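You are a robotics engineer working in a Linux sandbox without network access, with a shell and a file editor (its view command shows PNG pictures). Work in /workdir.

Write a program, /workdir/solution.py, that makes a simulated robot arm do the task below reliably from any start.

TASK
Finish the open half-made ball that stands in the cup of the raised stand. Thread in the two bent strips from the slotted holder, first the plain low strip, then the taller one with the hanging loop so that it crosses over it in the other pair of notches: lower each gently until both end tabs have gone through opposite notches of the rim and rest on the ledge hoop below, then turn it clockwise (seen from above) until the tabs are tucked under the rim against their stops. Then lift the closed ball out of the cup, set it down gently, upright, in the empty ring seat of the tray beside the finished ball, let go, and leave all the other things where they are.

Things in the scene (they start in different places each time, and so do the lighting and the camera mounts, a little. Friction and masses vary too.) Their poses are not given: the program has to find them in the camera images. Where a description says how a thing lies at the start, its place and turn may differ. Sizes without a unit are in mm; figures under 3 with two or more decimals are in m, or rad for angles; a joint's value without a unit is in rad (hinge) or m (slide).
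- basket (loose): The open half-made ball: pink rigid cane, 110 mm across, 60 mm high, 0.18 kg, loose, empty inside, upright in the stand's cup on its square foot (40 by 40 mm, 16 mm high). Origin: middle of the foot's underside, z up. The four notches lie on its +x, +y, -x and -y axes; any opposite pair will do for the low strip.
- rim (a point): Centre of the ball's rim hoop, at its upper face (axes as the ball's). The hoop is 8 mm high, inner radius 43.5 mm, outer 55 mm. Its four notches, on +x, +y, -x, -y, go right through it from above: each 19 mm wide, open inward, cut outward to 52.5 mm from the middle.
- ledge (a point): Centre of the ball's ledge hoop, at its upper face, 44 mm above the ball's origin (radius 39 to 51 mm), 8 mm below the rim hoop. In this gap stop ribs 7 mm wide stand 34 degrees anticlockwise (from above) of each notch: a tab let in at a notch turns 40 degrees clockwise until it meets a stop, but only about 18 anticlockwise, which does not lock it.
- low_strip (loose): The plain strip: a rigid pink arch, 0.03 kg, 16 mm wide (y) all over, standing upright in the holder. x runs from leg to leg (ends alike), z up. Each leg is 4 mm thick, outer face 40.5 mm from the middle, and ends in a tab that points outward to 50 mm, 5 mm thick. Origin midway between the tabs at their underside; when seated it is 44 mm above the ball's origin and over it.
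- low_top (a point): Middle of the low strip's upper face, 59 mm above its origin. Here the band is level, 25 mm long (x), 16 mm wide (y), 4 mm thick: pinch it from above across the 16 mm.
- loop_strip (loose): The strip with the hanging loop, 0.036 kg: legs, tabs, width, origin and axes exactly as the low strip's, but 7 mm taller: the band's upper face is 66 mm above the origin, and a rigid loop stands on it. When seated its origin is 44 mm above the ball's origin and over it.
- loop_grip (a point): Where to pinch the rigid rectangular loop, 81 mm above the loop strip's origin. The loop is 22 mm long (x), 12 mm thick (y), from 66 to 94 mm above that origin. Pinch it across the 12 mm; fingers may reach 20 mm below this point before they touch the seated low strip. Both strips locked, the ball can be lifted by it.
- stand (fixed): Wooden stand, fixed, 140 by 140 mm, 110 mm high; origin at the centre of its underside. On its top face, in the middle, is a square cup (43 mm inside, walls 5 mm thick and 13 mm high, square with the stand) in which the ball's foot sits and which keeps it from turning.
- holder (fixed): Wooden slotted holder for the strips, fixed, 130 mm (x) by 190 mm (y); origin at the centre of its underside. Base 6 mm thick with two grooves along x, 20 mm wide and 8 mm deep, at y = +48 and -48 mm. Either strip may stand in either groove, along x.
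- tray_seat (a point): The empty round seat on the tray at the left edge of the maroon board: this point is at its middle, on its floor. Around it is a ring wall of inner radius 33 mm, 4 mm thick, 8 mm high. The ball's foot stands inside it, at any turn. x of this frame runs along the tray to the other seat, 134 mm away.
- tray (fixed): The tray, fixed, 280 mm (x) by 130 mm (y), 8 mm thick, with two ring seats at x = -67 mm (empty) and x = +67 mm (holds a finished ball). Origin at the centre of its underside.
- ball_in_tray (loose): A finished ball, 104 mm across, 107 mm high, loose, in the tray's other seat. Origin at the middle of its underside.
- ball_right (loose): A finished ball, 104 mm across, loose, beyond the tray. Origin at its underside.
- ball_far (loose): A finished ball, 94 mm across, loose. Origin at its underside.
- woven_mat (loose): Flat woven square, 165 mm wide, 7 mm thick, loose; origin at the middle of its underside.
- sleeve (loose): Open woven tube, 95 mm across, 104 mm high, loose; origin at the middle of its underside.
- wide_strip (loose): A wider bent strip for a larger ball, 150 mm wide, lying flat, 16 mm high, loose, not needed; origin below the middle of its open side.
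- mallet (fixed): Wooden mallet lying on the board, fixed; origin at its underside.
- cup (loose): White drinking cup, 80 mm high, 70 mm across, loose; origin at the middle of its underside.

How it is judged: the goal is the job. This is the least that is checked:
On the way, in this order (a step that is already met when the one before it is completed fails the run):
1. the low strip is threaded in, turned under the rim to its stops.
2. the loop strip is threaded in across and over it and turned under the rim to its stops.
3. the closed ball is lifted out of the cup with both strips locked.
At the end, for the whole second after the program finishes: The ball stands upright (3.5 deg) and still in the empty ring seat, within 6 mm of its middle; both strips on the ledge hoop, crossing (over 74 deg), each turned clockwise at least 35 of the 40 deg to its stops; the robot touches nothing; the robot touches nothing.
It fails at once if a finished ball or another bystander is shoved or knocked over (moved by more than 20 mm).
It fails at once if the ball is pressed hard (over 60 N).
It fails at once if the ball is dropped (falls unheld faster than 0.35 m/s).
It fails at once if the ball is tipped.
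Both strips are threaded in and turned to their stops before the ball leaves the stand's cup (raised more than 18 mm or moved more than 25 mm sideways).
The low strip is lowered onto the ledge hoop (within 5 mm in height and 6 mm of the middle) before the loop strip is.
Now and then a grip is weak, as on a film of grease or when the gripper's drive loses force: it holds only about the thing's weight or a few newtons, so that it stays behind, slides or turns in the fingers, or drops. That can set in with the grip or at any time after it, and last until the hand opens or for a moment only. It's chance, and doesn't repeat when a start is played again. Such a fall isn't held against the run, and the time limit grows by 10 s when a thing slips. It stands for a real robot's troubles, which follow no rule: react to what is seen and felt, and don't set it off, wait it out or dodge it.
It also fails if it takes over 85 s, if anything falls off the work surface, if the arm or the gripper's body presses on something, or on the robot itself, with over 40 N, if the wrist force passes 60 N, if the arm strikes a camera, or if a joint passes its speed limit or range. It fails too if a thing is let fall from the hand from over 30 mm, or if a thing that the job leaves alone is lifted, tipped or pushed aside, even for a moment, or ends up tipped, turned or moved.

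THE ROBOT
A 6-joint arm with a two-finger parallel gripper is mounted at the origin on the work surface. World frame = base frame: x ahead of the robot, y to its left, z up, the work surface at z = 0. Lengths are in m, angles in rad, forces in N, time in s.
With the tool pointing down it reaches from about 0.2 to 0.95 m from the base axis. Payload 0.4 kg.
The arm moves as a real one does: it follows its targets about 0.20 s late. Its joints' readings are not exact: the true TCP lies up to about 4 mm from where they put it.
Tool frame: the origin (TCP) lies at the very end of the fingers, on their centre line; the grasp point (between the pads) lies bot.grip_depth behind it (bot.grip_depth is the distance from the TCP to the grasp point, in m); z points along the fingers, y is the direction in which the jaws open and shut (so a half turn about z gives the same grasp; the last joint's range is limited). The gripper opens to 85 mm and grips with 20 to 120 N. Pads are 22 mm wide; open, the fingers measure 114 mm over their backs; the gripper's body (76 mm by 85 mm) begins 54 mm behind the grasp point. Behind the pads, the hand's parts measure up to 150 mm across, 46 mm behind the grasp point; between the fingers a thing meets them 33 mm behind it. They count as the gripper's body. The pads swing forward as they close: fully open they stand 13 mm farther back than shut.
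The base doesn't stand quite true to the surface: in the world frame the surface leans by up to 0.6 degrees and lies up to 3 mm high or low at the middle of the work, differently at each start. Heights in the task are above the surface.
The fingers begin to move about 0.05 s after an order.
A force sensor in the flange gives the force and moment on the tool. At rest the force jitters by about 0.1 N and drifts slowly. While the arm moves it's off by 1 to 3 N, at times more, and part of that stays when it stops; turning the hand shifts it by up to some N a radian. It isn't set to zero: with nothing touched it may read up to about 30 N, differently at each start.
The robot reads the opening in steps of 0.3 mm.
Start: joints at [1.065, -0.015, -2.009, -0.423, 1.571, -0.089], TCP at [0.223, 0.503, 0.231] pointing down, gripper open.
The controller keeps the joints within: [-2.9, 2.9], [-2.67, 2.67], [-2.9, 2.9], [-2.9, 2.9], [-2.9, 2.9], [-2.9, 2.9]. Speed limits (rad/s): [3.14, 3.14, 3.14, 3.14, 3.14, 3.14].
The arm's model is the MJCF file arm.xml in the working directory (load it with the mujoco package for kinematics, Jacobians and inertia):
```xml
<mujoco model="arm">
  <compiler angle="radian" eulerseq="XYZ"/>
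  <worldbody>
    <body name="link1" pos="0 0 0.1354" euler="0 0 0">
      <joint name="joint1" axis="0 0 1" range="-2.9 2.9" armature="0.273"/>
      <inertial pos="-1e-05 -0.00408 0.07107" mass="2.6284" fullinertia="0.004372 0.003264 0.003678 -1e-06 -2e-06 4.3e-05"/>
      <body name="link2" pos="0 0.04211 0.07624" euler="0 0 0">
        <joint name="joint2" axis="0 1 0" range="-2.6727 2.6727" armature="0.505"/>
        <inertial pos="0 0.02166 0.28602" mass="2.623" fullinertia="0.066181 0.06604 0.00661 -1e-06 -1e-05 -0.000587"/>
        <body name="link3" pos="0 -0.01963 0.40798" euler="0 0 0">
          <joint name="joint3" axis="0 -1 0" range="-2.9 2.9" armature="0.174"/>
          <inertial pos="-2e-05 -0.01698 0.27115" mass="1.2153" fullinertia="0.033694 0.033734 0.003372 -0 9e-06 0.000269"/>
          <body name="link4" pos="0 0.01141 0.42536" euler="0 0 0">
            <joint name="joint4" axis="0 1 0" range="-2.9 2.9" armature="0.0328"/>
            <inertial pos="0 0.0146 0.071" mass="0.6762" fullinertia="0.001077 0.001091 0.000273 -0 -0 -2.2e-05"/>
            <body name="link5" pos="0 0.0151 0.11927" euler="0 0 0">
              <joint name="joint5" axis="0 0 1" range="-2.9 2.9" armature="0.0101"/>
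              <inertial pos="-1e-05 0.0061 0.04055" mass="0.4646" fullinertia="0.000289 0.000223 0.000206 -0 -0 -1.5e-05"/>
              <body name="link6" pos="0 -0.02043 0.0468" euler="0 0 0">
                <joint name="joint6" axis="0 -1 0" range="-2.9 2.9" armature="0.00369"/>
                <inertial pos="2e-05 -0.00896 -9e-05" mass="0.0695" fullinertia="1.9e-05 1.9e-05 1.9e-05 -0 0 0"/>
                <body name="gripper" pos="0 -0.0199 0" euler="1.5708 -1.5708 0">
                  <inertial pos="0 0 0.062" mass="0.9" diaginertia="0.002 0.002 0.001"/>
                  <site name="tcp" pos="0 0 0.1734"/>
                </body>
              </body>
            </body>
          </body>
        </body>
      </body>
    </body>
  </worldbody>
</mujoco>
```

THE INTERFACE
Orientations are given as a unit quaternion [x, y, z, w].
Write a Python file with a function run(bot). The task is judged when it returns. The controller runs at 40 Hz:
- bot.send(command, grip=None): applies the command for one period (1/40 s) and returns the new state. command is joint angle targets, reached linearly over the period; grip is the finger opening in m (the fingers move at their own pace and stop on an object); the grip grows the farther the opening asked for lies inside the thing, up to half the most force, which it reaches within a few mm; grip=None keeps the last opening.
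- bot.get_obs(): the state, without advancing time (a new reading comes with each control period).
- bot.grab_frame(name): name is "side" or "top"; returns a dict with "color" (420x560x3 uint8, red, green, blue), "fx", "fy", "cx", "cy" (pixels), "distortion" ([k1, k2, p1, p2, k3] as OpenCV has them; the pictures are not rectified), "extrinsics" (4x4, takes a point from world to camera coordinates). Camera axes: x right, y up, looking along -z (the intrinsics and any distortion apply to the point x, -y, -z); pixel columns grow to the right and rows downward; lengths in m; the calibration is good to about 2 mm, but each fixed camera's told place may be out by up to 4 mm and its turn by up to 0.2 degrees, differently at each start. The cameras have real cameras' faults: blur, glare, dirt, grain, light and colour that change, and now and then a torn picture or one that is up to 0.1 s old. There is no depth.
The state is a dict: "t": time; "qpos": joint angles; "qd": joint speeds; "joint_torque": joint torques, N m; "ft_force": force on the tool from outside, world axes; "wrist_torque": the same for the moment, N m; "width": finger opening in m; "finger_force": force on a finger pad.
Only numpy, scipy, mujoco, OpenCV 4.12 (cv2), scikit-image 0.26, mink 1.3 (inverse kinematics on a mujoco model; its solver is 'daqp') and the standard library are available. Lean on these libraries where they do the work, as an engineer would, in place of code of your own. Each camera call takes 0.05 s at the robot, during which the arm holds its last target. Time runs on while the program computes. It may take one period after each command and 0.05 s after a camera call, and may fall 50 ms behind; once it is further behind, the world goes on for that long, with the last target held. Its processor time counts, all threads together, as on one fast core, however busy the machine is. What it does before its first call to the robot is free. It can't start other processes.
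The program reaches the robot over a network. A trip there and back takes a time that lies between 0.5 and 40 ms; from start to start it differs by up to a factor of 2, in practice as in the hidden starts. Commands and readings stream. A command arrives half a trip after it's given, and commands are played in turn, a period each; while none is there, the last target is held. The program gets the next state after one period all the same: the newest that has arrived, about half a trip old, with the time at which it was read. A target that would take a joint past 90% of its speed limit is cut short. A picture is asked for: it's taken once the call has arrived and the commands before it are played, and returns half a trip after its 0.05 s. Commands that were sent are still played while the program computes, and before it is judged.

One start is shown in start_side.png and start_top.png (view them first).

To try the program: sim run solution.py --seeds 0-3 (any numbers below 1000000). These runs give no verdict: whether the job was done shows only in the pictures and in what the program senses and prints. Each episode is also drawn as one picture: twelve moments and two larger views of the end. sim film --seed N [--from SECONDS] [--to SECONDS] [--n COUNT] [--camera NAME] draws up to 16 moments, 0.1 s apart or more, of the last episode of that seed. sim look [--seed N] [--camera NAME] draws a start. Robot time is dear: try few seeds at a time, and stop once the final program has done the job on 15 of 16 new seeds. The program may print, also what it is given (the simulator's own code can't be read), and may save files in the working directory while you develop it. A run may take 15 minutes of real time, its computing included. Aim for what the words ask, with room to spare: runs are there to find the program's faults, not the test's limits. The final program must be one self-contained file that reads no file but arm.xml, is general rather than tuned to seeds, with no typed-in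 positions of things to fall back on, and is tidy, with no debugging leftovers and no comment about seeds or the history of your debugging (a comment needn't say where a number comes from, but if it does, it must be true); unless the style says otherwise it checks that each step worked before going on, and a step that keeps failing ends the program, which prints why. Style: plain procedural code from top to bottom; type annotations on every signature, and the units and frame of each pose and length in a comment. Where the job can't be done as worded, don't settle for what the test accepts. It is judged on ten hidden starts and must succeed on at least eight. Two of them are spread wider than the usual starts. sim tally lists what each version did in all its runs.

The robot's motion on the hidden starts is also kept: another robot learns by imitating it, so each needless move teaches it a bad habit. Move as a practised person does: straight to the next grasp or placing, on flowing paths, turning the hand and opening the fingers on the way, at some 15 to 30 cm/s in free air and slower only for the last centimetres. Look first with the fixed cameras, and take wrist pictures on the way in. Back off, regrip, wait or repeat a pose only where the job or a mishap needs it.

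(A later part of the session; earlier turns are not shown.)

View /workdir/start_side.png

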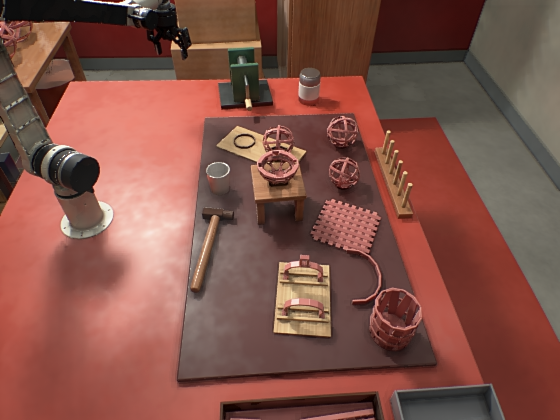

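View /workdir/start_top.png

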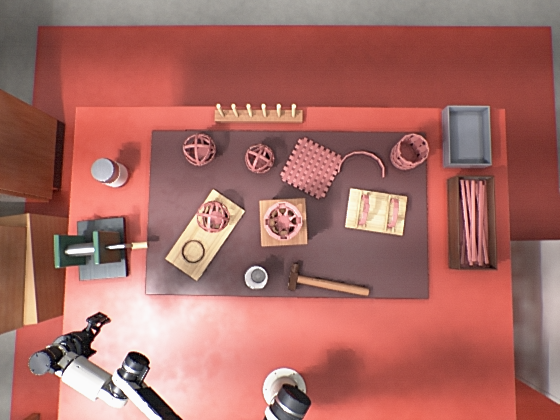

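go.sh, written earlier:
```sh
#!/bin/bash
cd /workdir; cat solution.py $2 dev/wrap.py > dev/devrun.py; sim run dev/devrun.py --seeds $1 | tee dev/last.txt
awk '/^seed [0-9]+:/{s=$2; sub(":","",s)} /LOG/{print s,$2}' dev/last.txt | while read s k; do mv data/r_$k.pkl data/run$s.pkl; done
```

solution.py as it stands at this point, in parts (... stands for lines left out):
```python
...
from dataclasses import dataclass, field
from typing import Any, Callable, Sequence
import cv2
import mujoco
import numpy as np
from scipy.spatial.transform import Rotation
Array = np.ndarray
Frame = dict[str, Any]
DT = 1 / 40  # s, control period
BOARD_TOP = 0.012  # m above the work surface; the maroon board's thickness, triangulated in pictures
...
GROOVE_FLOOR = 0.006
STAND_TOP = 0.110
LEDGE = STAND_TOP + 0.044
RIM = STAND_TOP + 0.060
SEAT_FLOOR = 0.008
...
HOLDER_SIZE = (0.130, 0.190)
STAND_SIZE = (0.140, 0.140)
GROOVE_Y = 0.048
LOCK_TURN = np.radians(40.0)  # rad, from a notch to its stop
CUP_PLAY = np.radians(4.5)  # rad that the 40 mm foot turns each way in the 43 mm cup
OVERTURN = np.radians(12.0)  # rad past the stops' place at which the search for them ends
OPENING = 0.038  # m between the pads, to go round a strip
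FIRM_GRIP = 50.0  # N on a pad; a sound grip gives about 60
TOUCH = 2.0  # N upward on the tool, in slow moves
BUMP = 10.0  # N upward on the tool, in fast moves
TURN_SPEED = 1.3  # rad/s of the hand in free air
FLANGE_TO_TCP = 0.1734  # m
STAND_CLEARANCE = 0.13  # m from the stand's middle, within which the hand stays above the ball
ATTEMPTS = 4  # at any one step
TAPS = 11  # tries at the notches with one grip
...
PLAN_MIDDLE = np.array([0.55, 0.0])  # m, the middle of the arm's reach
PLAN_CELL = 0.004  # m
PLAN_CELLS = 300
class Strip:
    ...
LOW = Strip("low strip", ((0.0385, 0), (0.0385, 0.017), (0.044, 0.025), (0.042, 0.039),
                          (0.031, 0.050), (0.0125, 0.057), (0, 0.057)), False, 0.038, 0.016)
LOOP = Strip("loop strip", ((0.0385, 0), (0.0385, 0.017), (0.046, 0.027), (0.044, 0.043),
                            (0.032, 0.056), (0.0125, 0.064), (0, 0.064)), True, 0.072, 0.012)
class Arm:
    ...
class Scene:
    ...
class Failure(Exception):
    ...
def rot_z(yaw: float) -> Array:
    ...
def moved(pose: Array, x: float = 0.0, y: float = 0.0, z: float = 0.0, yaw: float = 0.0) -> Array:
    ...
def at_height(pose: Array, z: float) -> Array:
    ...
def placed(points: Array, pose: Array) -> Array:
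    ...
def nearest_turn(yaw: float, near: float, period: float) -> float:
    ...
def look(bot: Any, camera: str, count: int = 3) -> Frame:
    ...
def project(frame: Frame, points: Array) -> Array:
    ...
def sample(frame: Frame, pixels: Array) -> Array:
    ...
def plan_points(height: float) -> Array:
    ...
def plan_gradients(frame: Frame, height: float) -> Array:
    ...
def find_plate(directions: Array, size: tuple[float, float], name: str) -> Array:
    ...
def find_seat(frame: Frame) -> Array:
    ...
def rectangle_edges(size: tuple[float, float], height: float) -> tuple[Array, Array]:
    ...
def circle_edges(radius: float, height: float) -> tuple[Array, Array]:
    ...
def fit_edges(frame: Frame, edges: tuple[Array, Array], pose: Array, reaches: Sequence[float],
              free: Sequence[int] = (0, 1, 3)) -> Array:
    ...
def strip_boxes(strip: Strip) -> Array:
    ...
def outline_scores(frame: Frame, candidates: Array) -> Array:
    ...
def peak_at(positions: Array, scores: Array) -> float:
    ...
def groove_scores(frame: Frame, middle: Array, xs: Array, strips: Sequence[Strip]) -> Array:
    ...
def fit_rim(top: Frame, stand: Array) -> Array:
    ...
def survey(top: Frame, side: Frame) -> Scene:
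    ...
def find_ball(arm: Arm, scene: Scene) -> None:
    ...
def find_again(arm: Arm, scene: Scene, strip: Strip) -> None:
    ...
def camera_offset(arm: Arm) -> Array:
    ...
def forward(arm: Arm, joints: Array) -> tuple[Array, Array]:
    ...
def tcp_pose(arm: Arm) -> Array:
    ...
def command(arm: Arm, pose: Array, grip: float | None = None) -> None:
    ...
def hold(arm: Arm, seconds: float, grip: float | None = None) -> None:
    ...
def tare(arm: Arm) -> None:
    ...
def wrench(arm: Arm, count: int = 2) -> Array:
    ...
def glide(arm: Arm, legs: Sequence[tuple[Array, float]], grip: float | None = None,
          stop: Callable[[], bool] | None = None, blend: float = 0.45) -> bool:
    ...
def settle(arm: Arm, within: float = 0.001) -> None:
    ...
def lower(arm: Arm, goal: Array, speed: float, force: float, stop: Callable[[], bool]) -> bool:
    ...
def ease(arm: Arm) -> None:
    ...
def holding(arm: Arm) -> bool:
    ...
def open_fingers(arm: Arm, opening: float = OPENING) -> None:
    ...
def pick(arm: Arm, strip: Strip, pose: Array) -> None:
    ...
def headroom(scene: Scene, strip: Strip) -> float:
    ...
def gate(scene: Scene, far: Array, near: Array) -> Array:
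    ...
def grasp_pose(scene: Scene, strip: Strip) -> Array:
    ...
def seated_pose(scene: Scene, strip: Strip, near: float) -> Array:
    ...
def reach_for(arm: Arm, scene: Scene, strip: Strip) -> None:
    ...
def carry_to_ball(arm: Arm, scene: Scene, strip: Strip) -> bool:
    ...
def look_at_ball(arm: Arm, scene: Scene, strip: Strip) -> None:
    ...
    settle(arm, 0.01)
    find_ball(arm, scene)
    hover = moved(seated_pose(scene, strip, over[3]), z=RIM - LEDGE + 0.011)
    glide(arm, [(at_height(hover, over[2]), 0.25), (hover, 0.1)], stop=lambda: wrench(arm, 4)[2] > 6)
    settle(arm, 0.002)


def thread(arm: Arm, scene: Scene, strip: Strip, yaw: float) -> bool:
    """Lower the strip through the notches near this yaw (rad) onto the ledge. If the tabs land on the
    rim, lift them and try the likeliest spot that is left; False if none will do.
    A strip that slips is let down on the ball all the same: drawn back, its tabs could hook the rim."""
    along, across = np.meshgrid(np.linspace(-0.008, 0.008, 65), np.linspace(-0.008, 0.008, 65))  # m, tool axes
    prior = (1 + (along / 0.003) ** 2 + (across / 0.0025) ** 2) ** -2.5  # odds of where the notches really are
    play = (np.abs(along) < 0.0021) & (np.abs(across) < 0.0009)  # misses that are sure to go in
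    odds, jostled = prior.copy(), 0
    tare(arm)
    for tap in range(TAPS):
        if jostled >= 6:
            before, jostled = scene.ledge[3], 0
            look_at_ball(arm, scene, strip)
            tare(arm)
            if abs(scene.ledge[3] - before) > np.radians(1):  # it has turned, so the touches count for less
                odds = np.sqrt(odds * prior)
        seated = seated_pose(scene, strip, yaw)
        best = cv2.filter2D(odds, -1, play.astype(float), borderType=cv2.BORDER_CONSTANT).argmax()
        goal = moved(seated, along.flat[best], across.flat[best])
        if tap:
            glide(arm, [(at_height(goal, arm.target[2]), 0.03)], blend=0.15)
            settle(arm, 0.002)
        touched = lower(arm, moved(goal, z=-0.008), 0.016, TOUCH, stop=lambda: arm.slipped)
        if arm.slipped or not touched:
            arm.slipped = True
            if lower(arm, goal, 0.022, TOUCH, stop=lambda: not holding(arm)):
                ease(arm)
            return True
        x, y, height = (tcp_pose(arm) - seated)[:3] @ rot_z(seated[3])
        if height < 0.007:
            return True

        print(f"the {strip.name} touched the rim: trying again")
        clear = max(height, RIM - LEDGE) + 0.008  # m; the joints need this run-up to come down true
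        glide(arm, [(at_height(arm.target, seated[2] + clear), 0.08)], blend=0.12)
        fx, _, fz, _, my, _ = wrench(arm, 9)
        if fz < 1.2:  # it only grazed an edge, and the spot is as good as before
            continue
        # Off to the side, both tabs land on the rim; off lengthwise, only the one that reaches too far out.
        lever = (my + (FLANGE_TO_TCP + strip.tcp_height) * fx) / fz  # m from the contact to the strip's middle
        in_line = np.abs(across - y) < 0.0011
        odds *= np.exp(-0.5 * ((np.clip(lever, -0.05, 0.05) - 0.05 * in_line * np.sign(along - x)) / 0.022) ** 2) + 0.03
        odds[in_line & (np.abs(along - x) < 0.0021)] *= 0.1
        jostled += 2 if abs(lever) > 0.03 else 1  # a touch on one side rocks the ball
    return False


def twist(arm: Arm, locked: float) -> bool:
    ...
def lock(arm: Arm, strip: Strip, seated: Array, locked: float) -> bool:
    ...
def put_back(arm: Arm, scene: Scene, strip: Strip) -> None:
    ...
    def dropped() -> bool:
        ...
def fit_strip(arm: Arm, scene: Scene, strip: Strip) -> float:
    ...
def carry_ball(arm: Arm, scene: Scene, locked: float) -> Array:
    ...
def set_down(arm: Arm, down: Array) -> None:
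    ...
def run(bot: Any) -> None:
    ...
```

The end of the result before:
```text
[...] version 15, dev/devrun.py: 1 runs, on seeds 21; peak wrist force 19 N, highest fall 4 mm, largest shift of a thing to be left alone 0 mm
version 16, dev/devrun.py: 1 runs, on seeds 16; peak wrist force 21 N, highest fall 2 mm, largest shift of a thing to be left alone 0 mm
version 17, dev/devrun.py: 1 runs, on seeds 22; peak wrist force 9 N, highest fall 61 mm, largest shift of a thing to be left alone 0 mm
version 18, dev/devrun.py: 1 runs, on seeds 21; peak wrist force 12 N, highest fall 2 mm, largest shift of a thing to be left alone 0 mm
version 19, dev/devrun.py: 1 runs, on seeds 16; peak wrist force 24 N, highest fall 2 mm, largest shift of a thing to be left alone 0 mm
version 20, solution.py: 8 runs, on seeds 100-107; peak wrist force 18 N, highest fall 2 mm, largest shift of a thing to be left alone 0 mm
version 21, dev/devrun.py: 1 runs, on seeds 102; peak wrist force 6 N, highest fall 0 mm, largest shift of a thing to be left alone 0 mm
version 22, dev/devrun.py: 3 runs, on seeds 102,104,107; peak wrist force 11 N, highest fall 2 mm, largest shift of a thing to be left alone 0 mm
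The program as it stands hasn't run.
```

```bash
cd /workdir && cat dev/wrap.py dev/go.sh dev/pr.py; ls data | head -50
```

```text

import pickle as _pk, builtins as _bi, zlib as _zl
_run=run
_lower=lower
def lower(arm,goal,speed,force,stop):
    r=_lower(arm,goal,speed,force,stop); import sys
    0 and print(' lower[%s] %s above goal %.1f xy %s t %.1f'%(sys._getframe(1).f_code.co_name,r,(tcp_pose(arm)[2]-goal[2])*1e3,(goal[:2]@rot_z(goal[3])[:2,:2]*1e3).round(1),arm.obs['t'])); return r
_wr=wrench
def wrench(arm,count=2):
    r=_wr(arm,count)
    if count==9:
        import sys; L=sys._getframe(1).f_locals; print('   at (%.1f,%.1f) h %.1f fz %.1f lever %.0f  across %.0f'%(L['x']*1e3,L['y']*1e3,L['height']*1e3,r[2],(r[4]+(.1734+L['strip'].tcp_height)*r[0])/r[2]*1e3,((.1734+L['strip'].tcp_height)*r[1]-r[3])/r[2]*1e3))
    return r
_th=thread
def thread(arm,scene,strip,yaw):
    r=_th(arm,scene,strip,yaw); p=seated_pose(scene,strip,yaw); print(' IN',strip.name,((arm.target-p)[:3]@rot_z(p[3])*1e3)[:2].round(1),'yaw',np.degrees([scene.holder[3],yaw]).round(),'offs',(scene.holder_offset[:2]*1e3).round(1),(scene.stand_offset[:2]*1e3).round(1)); return r
_twist=twist
def twist(arm,locked):
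    r=_twist(arm,locked); print(' twist',r,'%.1f Fz %.1f t %.1f'%(np.degrees(locked-arm.target[3])+2,wrench(arm,10)[2],arm.obs['t'])); return r
_fb=find_ball
def find_ball(arm,scene):
    _fb(arm,scene); print(' ball',((scene.ledge-scene.stand)[:2]*1e3).round(1),np.degrees(scene.ledge[3]-nearest_turn(scene.stand[3],scene.ledge[3],np.pi/2)).round(1))
class _Bot:
    def __init__(s,b): s.b=b; s.log=[]; s.frames=[]; s.grip_depth=b.grip_depth; s.lines=[]
    def get_obs(s): return s.b.get_obs()
    def send(s,q,grip=None):
        o=s.b.send(q,grip); s.log.append(dict(o,qc=np.array(q),grip=grip)); return o
    def grab_frame(s,n):
        f=s.b.grab_frame(n); s.frames.append((n,s.b.get_obs(),f)); return f
def run(bot):
    np.set_printoptions(precision=4,suppress=True,linewidth=200)
    b=_Bot(bot)
    try:
        _run(b)
    except Exception as e:
        import traceback; print('EXC',traceback.format_exc()[-600:])
    for n in ('top','side'): b.grab_frame(n)
    ev=[]; prev=0; g=1
    for l in b.log:
        if l['grip'] is not None: g=l['grip']
        ff=l['finger_force']
        st=0 if g>0 else (1 if ff>35 else (2 if prev else 0))
        if st!=prev: ev.append('%s@%.2f'%(['open','GRIP','WEAK'][st],l['t']))
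        if st==2 and l['width']<.005 and ev[-1][:4]!='LOST': ev.append('LOST@%.2f'%l['t'])
        prev=st
    print(' '.join(ev))
    key='%d'%abs(b.frames[0][2]['extrinsics'][0,3]*1e7)
    print('LOG',key)
    _pk.dump((b.log,b.frames),open(f'data/r_{key}.pkl','wb'))
#!/bin/bash
cd /workdir; cat solution.py $2 dev/wrap.py > dev/devrun.py; sim run dev/devrun.py --seeds $1 | tee dev/last.txt
awk '/^seed [0-9]+:/{s=$2; sub(":","",s)} /LOG/{print s,$2}' dev/last.txt | while read s k; do mv data/r_$k.pkl data/run$s.pkl; done
import sys,pickle,numpy as np,mujoco
from pl import plot
M=mujoco.MjModel.from_xml_path('/workdir/arm.xml'); D=mujoco.MjData(M)
def fk(q):
    D.qpos[:]=q; mujoco.mj_kinematics(M,D); r=D.site_xmat[0].reshape(3,3); return np.r_[D.site_xpos[0],np.arctan2(r[1,0],r[0,0])]
def get(seed,t0=0,t1=999):
    log,fr=pickle.load(open(f'/workdir/data/run{seed}.pkl','rb')); L=[l for l in log if t0<=l['t']<=t1]
    g=lambda k:np.array([l[k] for l in L]); P=np.array([fk(q) for q in g('qpos')]); C=np.array([fk(q) for q in g('qc')])
    P[:,3]=np.unwrap(P[:,3]); C[:,3]=np.unwrap(C[:,3])
    c,s=np.cos(P[:,3]),np.sin(P[:,3]); T=lambda v:np.c_[c*v[:,0]+s*v[:,1],-s*v[:,0]+c*v[:,1],v[:,2]]
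    return g,P,C,T(g('ft_force')),T(g('wrist_torque')),T
if __name__=='__main__':
    a=sys.argv; g,P,C,F,Mo,T=get(a[1],*map(float,a[2:4]))
    plot(g('t'),[('z',np.c_[C[:,2],P[:,2]]),('xy',np.c_[T(P[:,:3]-P[0,:3])[:,:2],T(C[:,:3]-P[0,:3])[:,:2]]),('yaw',np.degrees(np.c_[C[:,3],P[:,3]])),('F',F-F[:6].mean(0)),('M',Mo-Mo[:6].mean(0)),('w',g('width').clip(0,.03)),('ff',g('finger_force'))],a[4] if len(a)>4 else '/tmp/a.png',W=1500,h=150)
e1_0.pkl
e1_1.pkl
run0.pkl
run1.pkl
run10.pkl
run102.pkl
run104.pkl
run107.pkl
run11.pkl
run12.pkl
run13.pkl
run14.pkl
run15.pkl
run16.pkl
run17.pkl
run18.pkl
run19.pkl
run2.pkl
run20.pkl
run21.pkl
run22.pkl
run3.pkl
run4.pkl
run5.pkl
run6.pkl
run7.pkl
run8.pkl
run9.pkl
s0.pkl
s1.pkl
s10.pkl
s11.pkl
s12.pkl
s13.pkl
s14.pkl
s15.pkl
s16.pkl
s17.pkl
s18.pkl
s19.pkl
s2.pkl
s3.pkl
s4.pkl
s5.pkl
s6.pkl
s7.pkl
s8.pkl
s9.pkl
```

```bash
cd /workdir && cat dev/last.txt; cd dev; cat > gz.py <<'E'
from pr import *
np.set_printoptions(precision=1,suppress=True,linewidth=220)
for s in (102,104,107):
    g,P,C,F,Mo,T=get(s); t=g('t'); dz=np.diff(C[:,2])
    for i in range(10,len(dz)-20):
        if abs(dz[i-1]+.0004)<3e-5 and abs(dz[i-3]+.0004)<3e-5 and dz[i]>-1e-5 and C[i+12,2]>C[i,2]+.005 and C[i,2]>.19:
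            print(s,'t %.1f'%t[i],'fz',F[i-5:i+13,2]-F[i-14:i-8,2].mean()); print('          dz',(P[i-5:i+13,2]-P[i,2])*1e3)
E
python3 gz.py
```

```text
seed 107: ran (43.2 s, 0.26 s of it while the program computed)
  peaks (forces smoothed over 0.04 s; joint_speed as a share of its limit): {'wrist_N': 9.41, 'joint_speed': 0.45}
  printed:
    the low strip touched the rim: trying again
       at (0.3,-0.3) h 13.8 fz -0.3 lever 111  across 230
    the low strip touched the rim: trying again
       at (0.5,-0.2) h 13.8 fz -0.5 lever 127  across 67
     IN low strip [0. 0.] yaw [-5. -4.] offs [5.1 0.5] [3.1 3.5]
     twist True 3.8 Fz 1.1 t 16.6
     ball [-0.4  0.1] -4.5
    the loop strip touched the rim: trying again
       at (-0.0,-0.3) h 15.7 fz 0.1 lever -743  across 1244
    the loop strip touched the rim: trying again
       at (-0.9,-0.4) h 14.8 fz 4.6 lever 61  across 25
    the loop strip touched the rim: trying again
       at (1.4,-0.8) h 15.3 fz 0.7 lever 57  across 160
    the loop strip touched the rim: trying again
       at (1.4,-0.8) h 15.3 fz 2.7 lever 24  across 44
    the loop strip touched the rim: trying again
       at (0.6,0.7) h 15.9 fz 7.0 lever 7  across 13
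    the loop strip touched the rim: trying again
       at (3.2,-1.1) h 15.3 fz 0.3 lever -64  across 429
     IN loop strip [ 3.5 -0.5] yaw [-5. 81.] offs [5.1 0.5] [3.1 3.5]
     twist True 3.5 Fz -0.1 t 35.3
    done: the closed ball is set down in the seat
    GRIP@6.38 open@16.62 GRIP@19.68 open@40.67
    LOG 266075
seed 107 drawn, picture: /workdir/pics/film_71_107.png
1 run
102 t 9.7 fz [-0.2 -0.1 -0.2  0.4  1.8  1.7  3.1  4.   4.7  5.5  5.8  5.8  5.8  5.8  6.4  5.3  3.4  2.3]
          dz [ 1.4  1.   0.6  0.3  0.1  0.  -0.1 -0.1 -0.2 -0.2 -0.3 -0.3 -0.3 -0.3 -0.3 -0.2 -0.1 -0. ]
102 t 11.1 fz [0.2 0.6 0.5 0.8 2.  3.2 4.4 5.5 6.3 7.1 7.5 7.  7.2 7.1 7.9 6.4 4.5 2.7]
          dz [ 2.   1.4  0.8  0.3  0.   0.  -0.1 -0.2 -0.2 -0.3 -0.3 -0.3 -0.3 -0.3 -0.3 -0.2 -0.1 -0. ]
102 t 13.5 fz [-0.9 -1.  -0.9 -0.2  1.   1.6  2.8  4.1  5.2  5.1  5.3  5.1  5.1  4.9  4.4  5.5  5.5  6.3]
          dz [ 1.5  1.   0.6  0.2  0.   0.  -0.1 -0.1 -0.1 -0.1 -0.1 -0.1 -0.1 -0.1 -0.1 -0.1 -0.1 -0.2]
102 t 24.8 fz [ 0.1 -0.3 -0.  -0.1  1.5  2.2  3.5  4.5  5.7  5.9  6.   6.   5.5  4.9  4.1  4.3  5.1  5.5]
          dz [ 1.5  1.1  0.7  0.3  0.   0.  -0.  -0.1 -0.1 -0.1 -0.1 -0.1 -0.1 -0.1 -0.1 -0.1 -0.2 -0.2]
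104 t 11.5 fz [-0.   0.1 -0.1  1.7  2.3  3.8  5.   6.3  7.6  7.7  7.8  7.5  7.3  7.5  7.7  7.8  6.8  6.5]
          dz [ 1.2  0.8  0.4  0.1  0.   0.   0.   0.   0.   0.1  0.1  0.1  0.1  0.1  0.1  0.  -0.  -0.1]
104 t 20.7 fz [-0.3 -0.1 -0.   1.3  1.8  2.5  2.3  2.7  3.4  3.7  3.9  0.1 -0.8 -1.   0.5  0.2 -0.1 -1.1]
          dz [ 1.5  1.1  0.7  0.4  0.2  0.  -0.2 -0.4 -0.7 -0.9 -1.  -1.3 -1.9 -2.1 -2.  -2.2 -2.4 -2.2]
104 t 23.1 fz [-0.1 -0.1  0.  -0.7  1.9  3.3  4.   5.6  6.9  7.6  7.5  7.5  6.9  7.4  7.1  7.1  6.5  5.6]
          dz [ 1.4  1.   0.6  0.2  0.   0.   0.  -0.  -0.   0.   0.   0.   0.   0.  -0.  -0.  -0.  -0. ]
107 t 10.4 fz [ 0.2  0.3  0.2  0.3  2.   2.7  1.3  1.8  0.7  0.  -0.8 -0.9 -0.7  0.4  0.2 -0.4 -0.6 -0.4]
          dz [ 1.6  1.2  0.7  0.3  0.1  0.  -0.1 -0.5 -1.1 -1.8 -2.5 -2.9 -2.9 -2.7 -2.8 -3.1 -3.  -2.4]
107 t 11.9 fz [-0.3 -0.1 -0.1  0.   1.8  2.9  3.7  1.8  0.4 -0.6 -1.1 -0.5 -0.8  0.   0.5 -0.4 -1.6 -1.8]
          dz [ 1.8  1.3  0.8  0.3  0.1  0.  -0.1 -0.3 -0.9 -1.8 -2.6 -3.  -3.  -2.9 -3.  -3.2 -3.1 -2.6]
107 t 14.3 fz [-0.  -0.   0.2  0.2  2.7  3.3  4.2  5.   6.1  6.5  6.3  6.3  6.3  6.4  6.4  7.2  6.2  6.4]
          dz [ 1.4  1.   0.6  0.2 -0.   0.  -0.  -0.  -0.  -0.   0.   0.   0.  -0.  -0.  -0.1 -0.1 -0.1]
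107 t 23.5 fz [ 0.2 -0.   0.1  0.7  2.2  3.   2.4  2.6  0.8  0.1 -0.   0.3  0.   0.1  0.9  0.5 -0.9 -0.9]
          dz [ 1.3  0.9  0.5  0.2  0.1  0.  -0.1 -0.5 -1.  -1.8 -2.3 -2.5 -2.5 -2.5 -2.5 -2.6 -2.5 -2.2]
107 t 25.0 fz [ 0.  -0.1  0.8  1.7  1.7  2.4  2.5  3.1  3.8  3.9  4.2  4.4  5.   5.3  5.5  4.9  3.8  2.9]
          dz [ 1.9  1.3  1.   0.7  0.3  0.  -0.2 -0.4 -0.7 -0.9 -1.1 -1.1 -1.1 -1.  -1.1 -1.2 -1.  -0.3]
107 t 26.5 fz [ 0.1  0.3  0.2  1.2  2.   2.3  2.8  3.3  3.8  4.5  2.   0.3 -0.6 -0.4  0.9  0.2 -0.4 -0.9]
          dz [ 1.9  1.3  0.8  0.4  0.2  0.  -0.2 -0.5 -0.8 -1.  -1.4 -2.1 -2.7 -2.8 -2.7 -2.9 -3.1 -2.8]
107 t 27.9 fz [-0.1 -0.4 -0.2  1.2  1.6  1.9  2.3  2.9  3.1  3.6  3.6  3.7  3.8  4.   4.5  1.4 -0.9 -1.5]
          dz [ 1.9  1.3  0.8  0.4  0.2  0.  -0.2 -0.5 -0.8 -1.  -1.2 -1.3 -1.3 -1.3 -1.4 -1.8 -2.5 -2.8]
107 t 29.4 fz [0.2 0.3 0.2 0.1 3.1 4.2 5.9 7.  8.2 8.6 8.8 8.3 8.4 8.6 8.9 7.1 4.3 2.5]
          dz [ 2.   1.4  0.8  0.3  0.   0.  -0.1 -0.1 -0.2 -0.3 -0.3 -0.3 -0.3 -0.3 -0.3 -0.3 -0.2 -0. ]
107 t 30.9 fz [ 0.2 -0.1  1.1  1.7  2.1  2.5  2.9  1.2  1.3  0.2 -0.1  0.5  0.1  0.4  0.9  0.8  0.  -0.3]
          dz [ 1.8  1.2  0.7  0.4  0.2  0.  -0.2 -0.6 -1.4 -2.2 -2.8 -3.  -2.9 -3.  -3.  -3.1 -3.  -2.5]
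107 t 33.2 fz [-0.3 -0.5 -0.3 -0.2  2.1  2.2  3.9  5.5  6.4  6.8  5.7  5.   4.9  4.5  4.5  5.8  6.6  6.2]
          dz [ 1.3  0.9  0.5  0.1  0.   0.  -0.  -0.  -0.  -0.  -0.  -0.  -0.1 -0.  -0.1 -0.1 -0.1 -0.1]
```

```bash
cd /workdir && cp solution.py dev/v22.py && python3 - <<'E'
s=open('solution.py').read()
s=s.replace('''def thread(arm: Arm''','''def lower_past_grazes(arm: Arm, goal: Array) -> bool:
    """Take the held strip down towards the TCP pose goal, which is its place on the ledge. Returns
    whether it came to rest on something; a tab that only grazes a notch's edge does not count."""
    while lower(arm, moved(goal, z=-0.008), 0.016, TOUCH, stop=lambda: arm.slipped):
        if tcp_pose(arm)[2] < goal[2] + 0.007:
            return True
        hold(arm, 0.15)
        if wrench(arm)[2] > TOUCH / 2:
            return True
    return False


def thread(arm: Arm''')
s=s.replace('''        touched = lower(arm, moved(goal, z=-0.008), 0.016, TOUCH, stop=lambda: arm.slipped)
        if arm.slipped or not touched:
            arm.slipped = True
''','''        if not lower_past_grazes(arm, goal) or arm.slipped:
            arm.slipped = True
''')
s=s.replace("if fz < 1.2:  # it only grazed an edge, and the spot is as good as before","if fz < 1.2:  # it slid off the edge after all, and the spot is as good as before")
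open('solution.py','w').write(s)
E
dev/go.sh 107
```

```text
seed 107: ran (31.39 s, 0.23 s of it while the program computed)
  peaks (forces smoothed over 0.04 s; joint_speed as a share of its limit): {'wrist_N': 6.27, 'joint_speed': 0.45}
  printed:
     IN low strip [0. 0.] yaw [-5. -4.] offs [5.1 0.5] [3.2 3.5]
     twist True 3.5 Fz 1.3 t 13.7
     ball [-0.3  0. ] -4.5
     IN loop strip [0. 0.] yaw [-5. 81.] offs [5.1 0.5] [3.2 3.5]
     twist True 3.1 Fz 0.2 t 23.7
    done: the closed ball is set down in the seat
    GRIP@6.40 open@13.76 GRIP@16.82 open@28.92
    LOG 266075
seed 107 drawn, picture: /workdir/pics/film_72_107.png
1 run
```

```bash
cd /workdir && awk 'length>120' solution.py; md5sum solution.py; sim run solution.py --seeds 200-207
```

```text
18bdef0044135692ba41c109719d6392  solution.py
seed 200: ran (34.77 s, 0.14 s of it while the program computed)
  peaks (forces smoothed over 0.04 s; joint_speed as a share of its limit): {'wrist_N': 9.64, 'joint_speed': 0.54}
  printed:
    the low strip touched the rim: trying again
    the low strip touched the rim: trying again
    the loop strip slipped or jammed on the ball: gripping it afresh
    done: the closed ball is set down in the seat
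seed 201: ran (30.58 s, 0.16 s of it while the program computed)
  peaks (forces smoothed over 0.04 s; joint_speed as a share of its limit): {'wrist_N': 6.71, 'joint_speed': 0.52}
  printed:
    done: the closed ball is set down in the seat
seed 202: ran (33.17 s, 0.21 s of it while the program computed)
  peaks (forces smoothed over 0.04 s; joint_speed as a share of its limit): {'wrist_N': 8.31, 'joint_speed': 0.41}
  printed:
    done: the closed ball is set down in the seat
seed 203: ran (30.33 s, 0.17 s of it while the program computed)
  peaks (forces smoothed over 0.04 s; joint_speed as a share of its limit): {'wrist_N': 10.36, 'joint_speed': 0.43}
  printed:
    done: the closed ball is set down in the seat
seed 204: ran (40.77 s, 0.17 s of it while the program computed)
  peaks (forces smoothed over 0.04 s; joint_speed as a share of its limit): {'wrist_N': 24.77, 'joint_speed': 0.59}
  printed:
    the low strip slipped or would not go in: back to the holder with it
    the loop strip touched the rim: trying again
    the loop strip touched the rim: trying again
    done: the closed ball is set down in the seat
seed 205: ran (31.06 s, 0.15 s of it while the program computed)
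  peaks (forces smoothed over 0.04 s; joint_speed as a share of its limit): {'wrist_N': 10.2, 'joint_speed': 0.38}
  printed:
    done: the closed ball is set down in the seat
seed 206: ran (31.3 s, 0.17 s of it while the program computed)
  peaks (forces smoothed over 0.04 s; joint_speed as a share of its limit): {'wrist_N': 10.09, 'joint_speed': 0.42}
  printed:
    done: the closed ball is set down in the seat
seed 207: ran (38.11 s, 0.2 s of it while the program computed)
  peaks (forces smoothed over 0.04 s; joint_speed as a share of its limit): {'wrist_N': 12.73, 'joint_speed': 0.47}
  printed:
    the low strip slipped or would not go in: back to the holder with it
    the loop strip touched the rim: trying again
    the loop strip touched the rim: trying again
    the loop strip touched the rim: trying again
    done: the closed ball is set down in the seat
seed 200 drawn, picture: /workdir/pics/film_80_200.png
seed 201 drawn, picture: /workdir/pics/film_80_201.png
seed 202 drawn, picture: /workdir/pics/film_80_202.png
seed 203 drawn, picture: /workdir/pics/film_80_203.png
seed 204 drawn, picture: /workdir/pics/film_80_204.png
seed 205 drawn, picture: /workdir/pics/film_80_205.png
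seed 206 drawn, picture: /workdir/pics/film_80_206.png
seed 207 drawn, picture: /workdir/pics/film_80_207.png
8 run
```

```bash
cd /workdir && sim run solution.py --seeds 208-215; sim tally | tail -3
```

View /workdir/pics/film_80_200.png

```text
seed 208: ran (32.74 s, 0.15 s of it while the program computed)
  peaks (forces smoothed over 0.04 s; joint_speed as a share of its limit): {'wrist_N': 11.14, 'joint_speed': 0.51}
  printed:
    the low strip slipped or would not go in: back to the holder with it
    done: the closed ball is set down in the seat
seed 209: ran (76.96 s, 0.16 s of it while the program computed)
  peaks (forces smoothed over 0.04 s; joint_speed as a share of its limit): {'wrist_N': 26.08, 'joint_speed': 0.36}
  printed:
    the loop strip slipped or would not go in: back to the holder with it
    the loop strip touched the rim: trying again
    the loop strip touched the rim: trying again
    the loop strip touched the rim: trying again
    the loop strip touched the rim: trying again
    the loop strip touched the rim: trying again
    the loop strip touched the rim: trying again
    the loop strip touched the rim: trying again
    the loop strip touched the rim: trying again
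    the loop strip touched the rim: trying again
    the loop strip touched the rim: trying again
    the loop strip touched the rim: trying again
    the loop strip slipped or would not go in: back to the holder with it
    the loop strip touched the rim: trying again
    the loop strip touched the rim: trying again
    the loop strip touched the rim: trying again
    the loop strip touched the rim: trying again
    done: the closed ball is set down in the seat
seed 210: ran (33.35 s, 0.14 s of it while the program computed)
  peaks (forces smoothed over 0.04 s; joint_speed as a share of its limit): {'wrist_N': 6.19, 'joint_speed': 0.37}
  printed:
    the loop strip touched the rim: trying again
    done: the closed ball is set down in the seat
seed 211: ran (32.2 s, 0.2 s of it while the program computed)
  peaks (forces smoothed over 0.04 s; joint_speed as a share of its limit): {'wrist_N': 9.04, 'joint_speed': 0.33}
  printed:
    done: the closed ball is set down in the seat
seed 212: ran (32.64 s, 0.12 s of it while the program computed)
  peaks (forces smoothed over 0.04 s; joint_speed as a share of its limit): {'wrist_N': 7.1, 'joint_speed': 0.3}
  printed:
    done: the closed ball is set down in the seat
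seed 213: ran (31.81 s, 0.2 s of it while the program computed)
  peaks (forces smoothed over 0.04 s; joint_speed as a share of its limit): {'wrist_N': 8.53, 'joint_speed': 0.37}
  printed:
    done: the closed ball is set down in the seat
seed 214: ran (39.92 s, 0.16 s of it while the program computed)
  peaks (forces smoothed over 0.04 s; joint_speed as a share of its limit): {'wrist_N': 14.13, 'joint_speed': 0.34}
  printed:
    the loop strip slipped or would not go in: back to the holder with it
    done: the closed ball is set down in the seat
seed 215: ran (33.7 s, 0.16 s of it while the program computed)
  peaks (forces smoothed over 0.04 s; joint_speed as a share of its limit): {'wrist_N': 8.85, 'joint_speed': 0.45}
  printed:
    the low strip slipped or would not go in: back to the holder with it
    done: the closed ball is set down in the seat
seed 208 drawn, picture: /workdir/pics/film_88_208.png
seed 209 drawn, picture: /workdir/pics/film_88_209.png
seed 210 drawn, picture: /workdir/pics/film_88_210.png
seed 211 drawn, picture: /workdir/pics/film_88_211.png
seed 212 drawn, picture: /workdir/pics/film_88_212.png
seed 213 drawn, picture: /workdir/pics/film_88_213.png
seed 214 drawn, picture: /workdir/pics/film_88_214.png
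seed 215 drawn, picture: /workdir/pics/film_88_215.png
8 run
version 22, dev/devrun.py: 3 runs, on seeds 102,104,107; peak wrist force 11 N, highest fall 2 mm, largest shift of a thing to be left alone 0 mm
version 23, dev/devrun.py: 1 runs, on seeds 107; peak wrist force 6 N, highest fall 2 mm, largest shift of a thing to be left alone 0 mm
version 24, solution.py as it stands: 16 runs, on seeds 200-215; peak wrist force 26 N, highest fall 2 mm, largest shift of a thing to be left alone 0 mm
```

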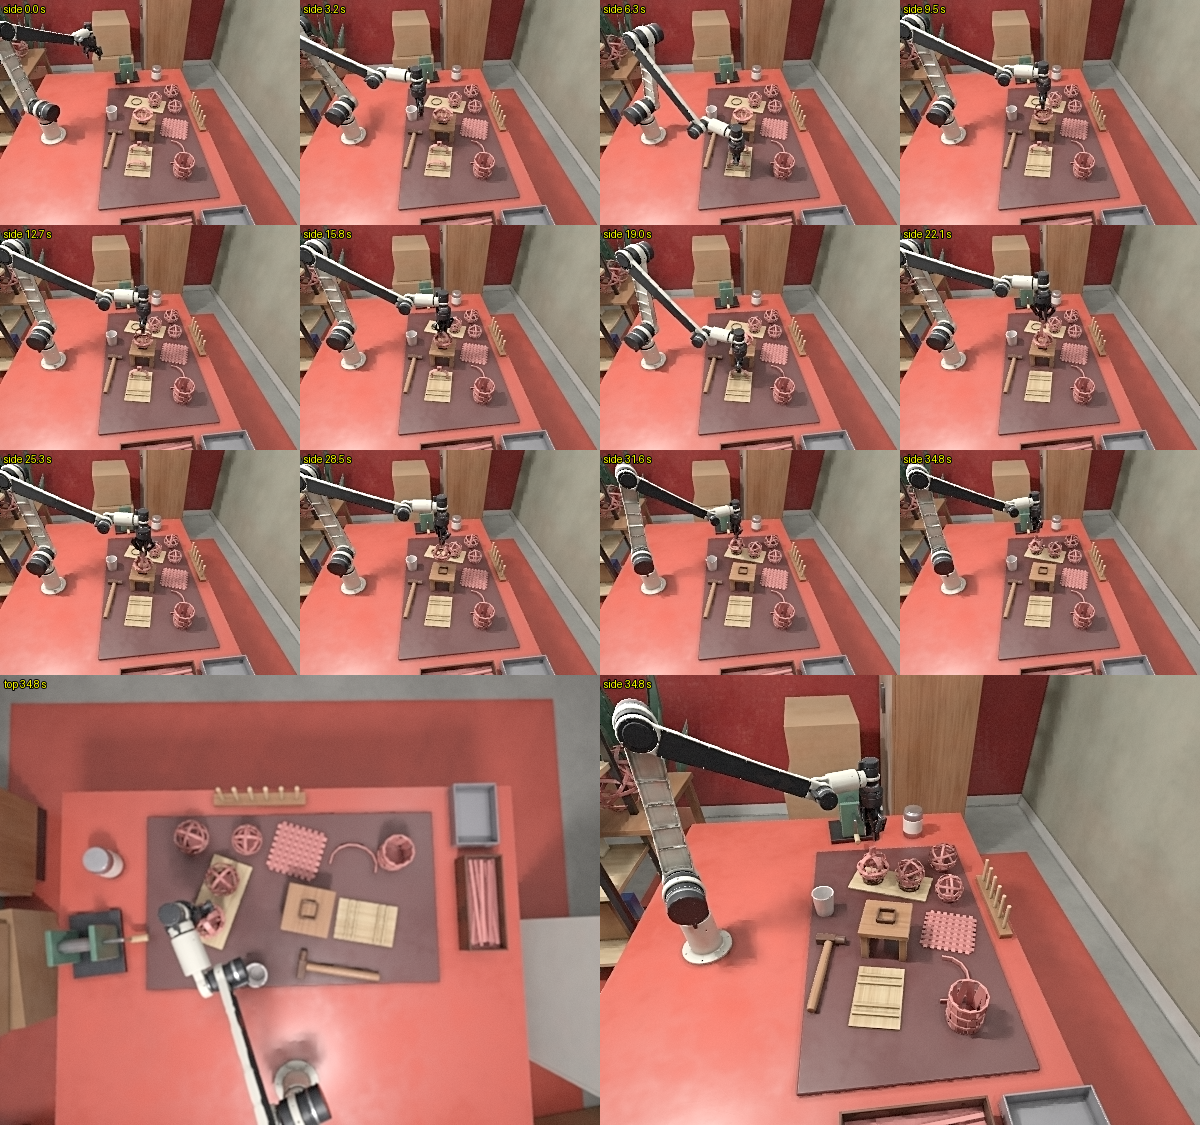

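```bash
cd /workdir && python3 - <<'E'
import cv2,numpy as np,glob
for name,rng in (('a',range(200,208)),('b',range(208,216))):
    T=[]
    for s in rng:
        im=cv2.imread(glob.glob(f'pics/film_*_{s}.png')[0]); c=im[790:960,770:1010]
        c=cv2.resize(c,None,fx=2,fy=2,interpolation=cv2.INTER_CUBIC); cv2.putText(c,str(s),(5,22),0,.8,(0,255,255),2); T.append(c)
    cv2.imwrite(f'/tmp/end_{name}.png',np.vstack([np.hstack(T[:4]),np.hstack(T[4:])]))
E
```

View /tmp/end_a.png

View /tmp/end_b.png

View /workdir/pics/film_88_209.png

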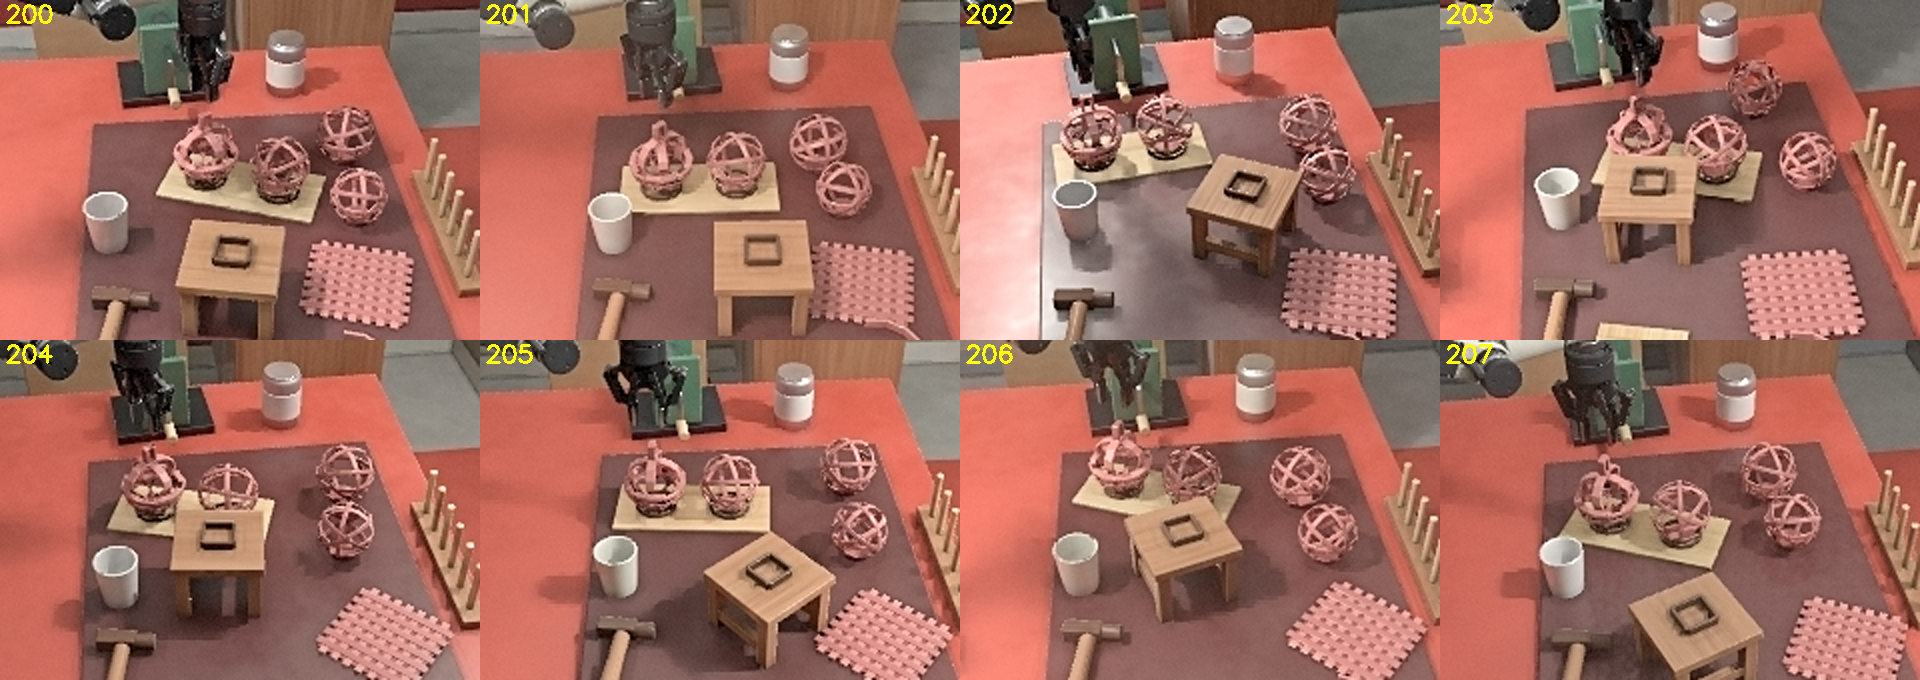

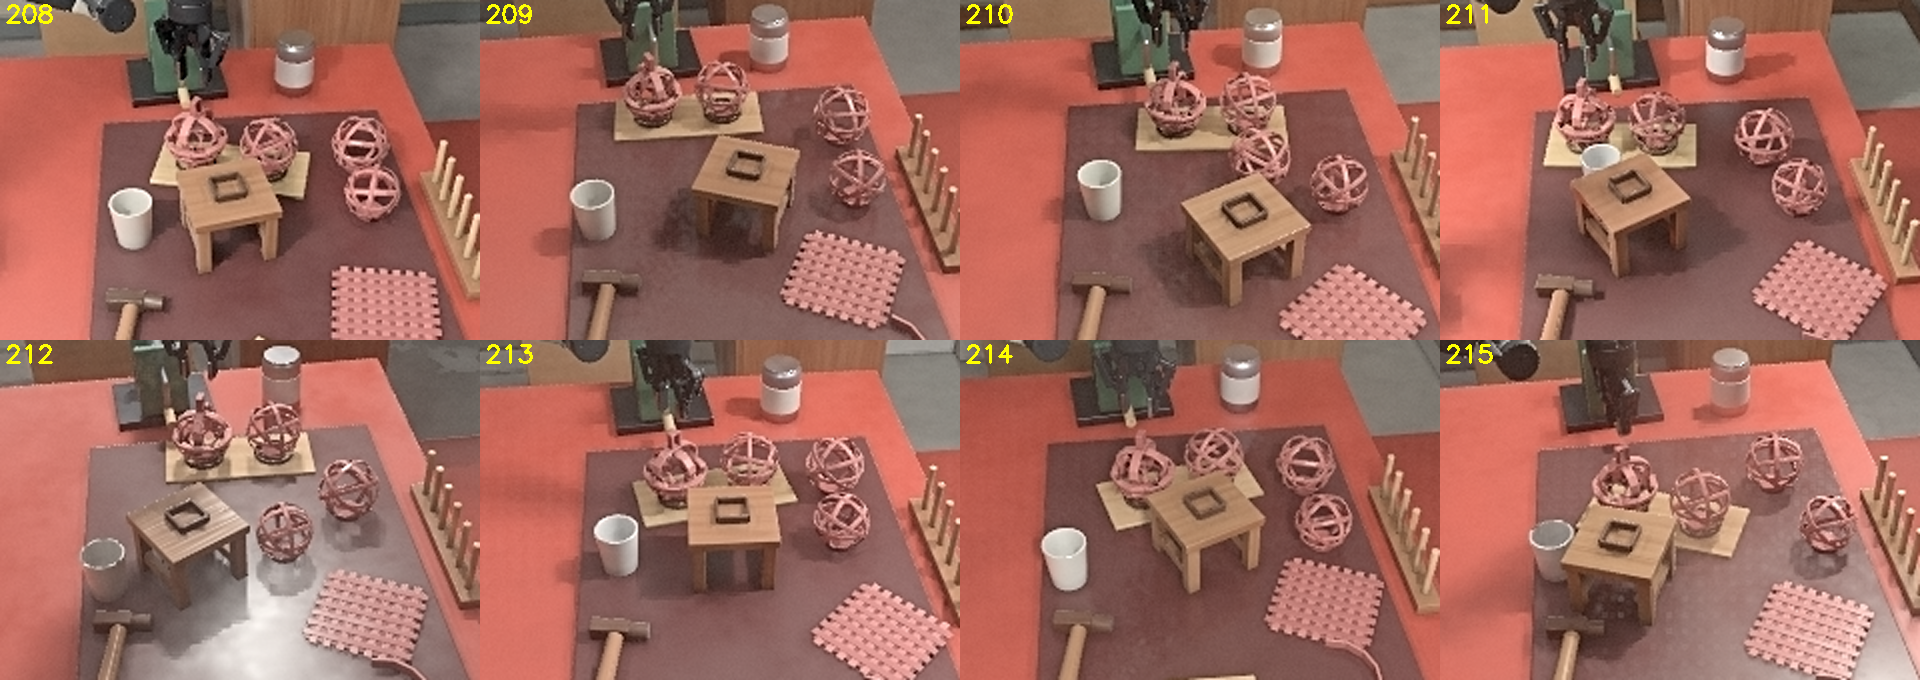

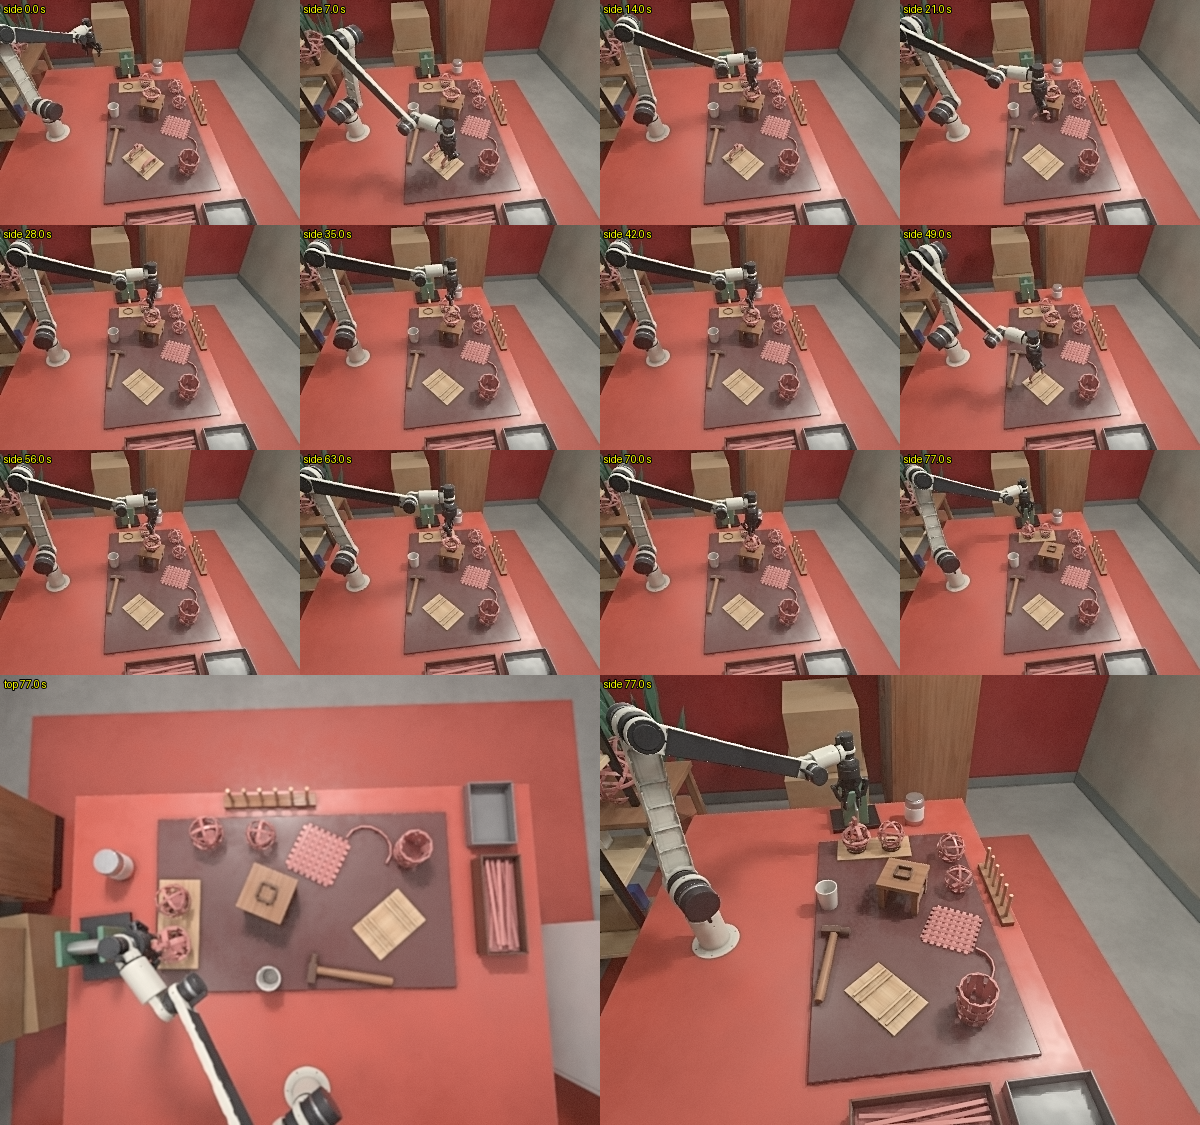

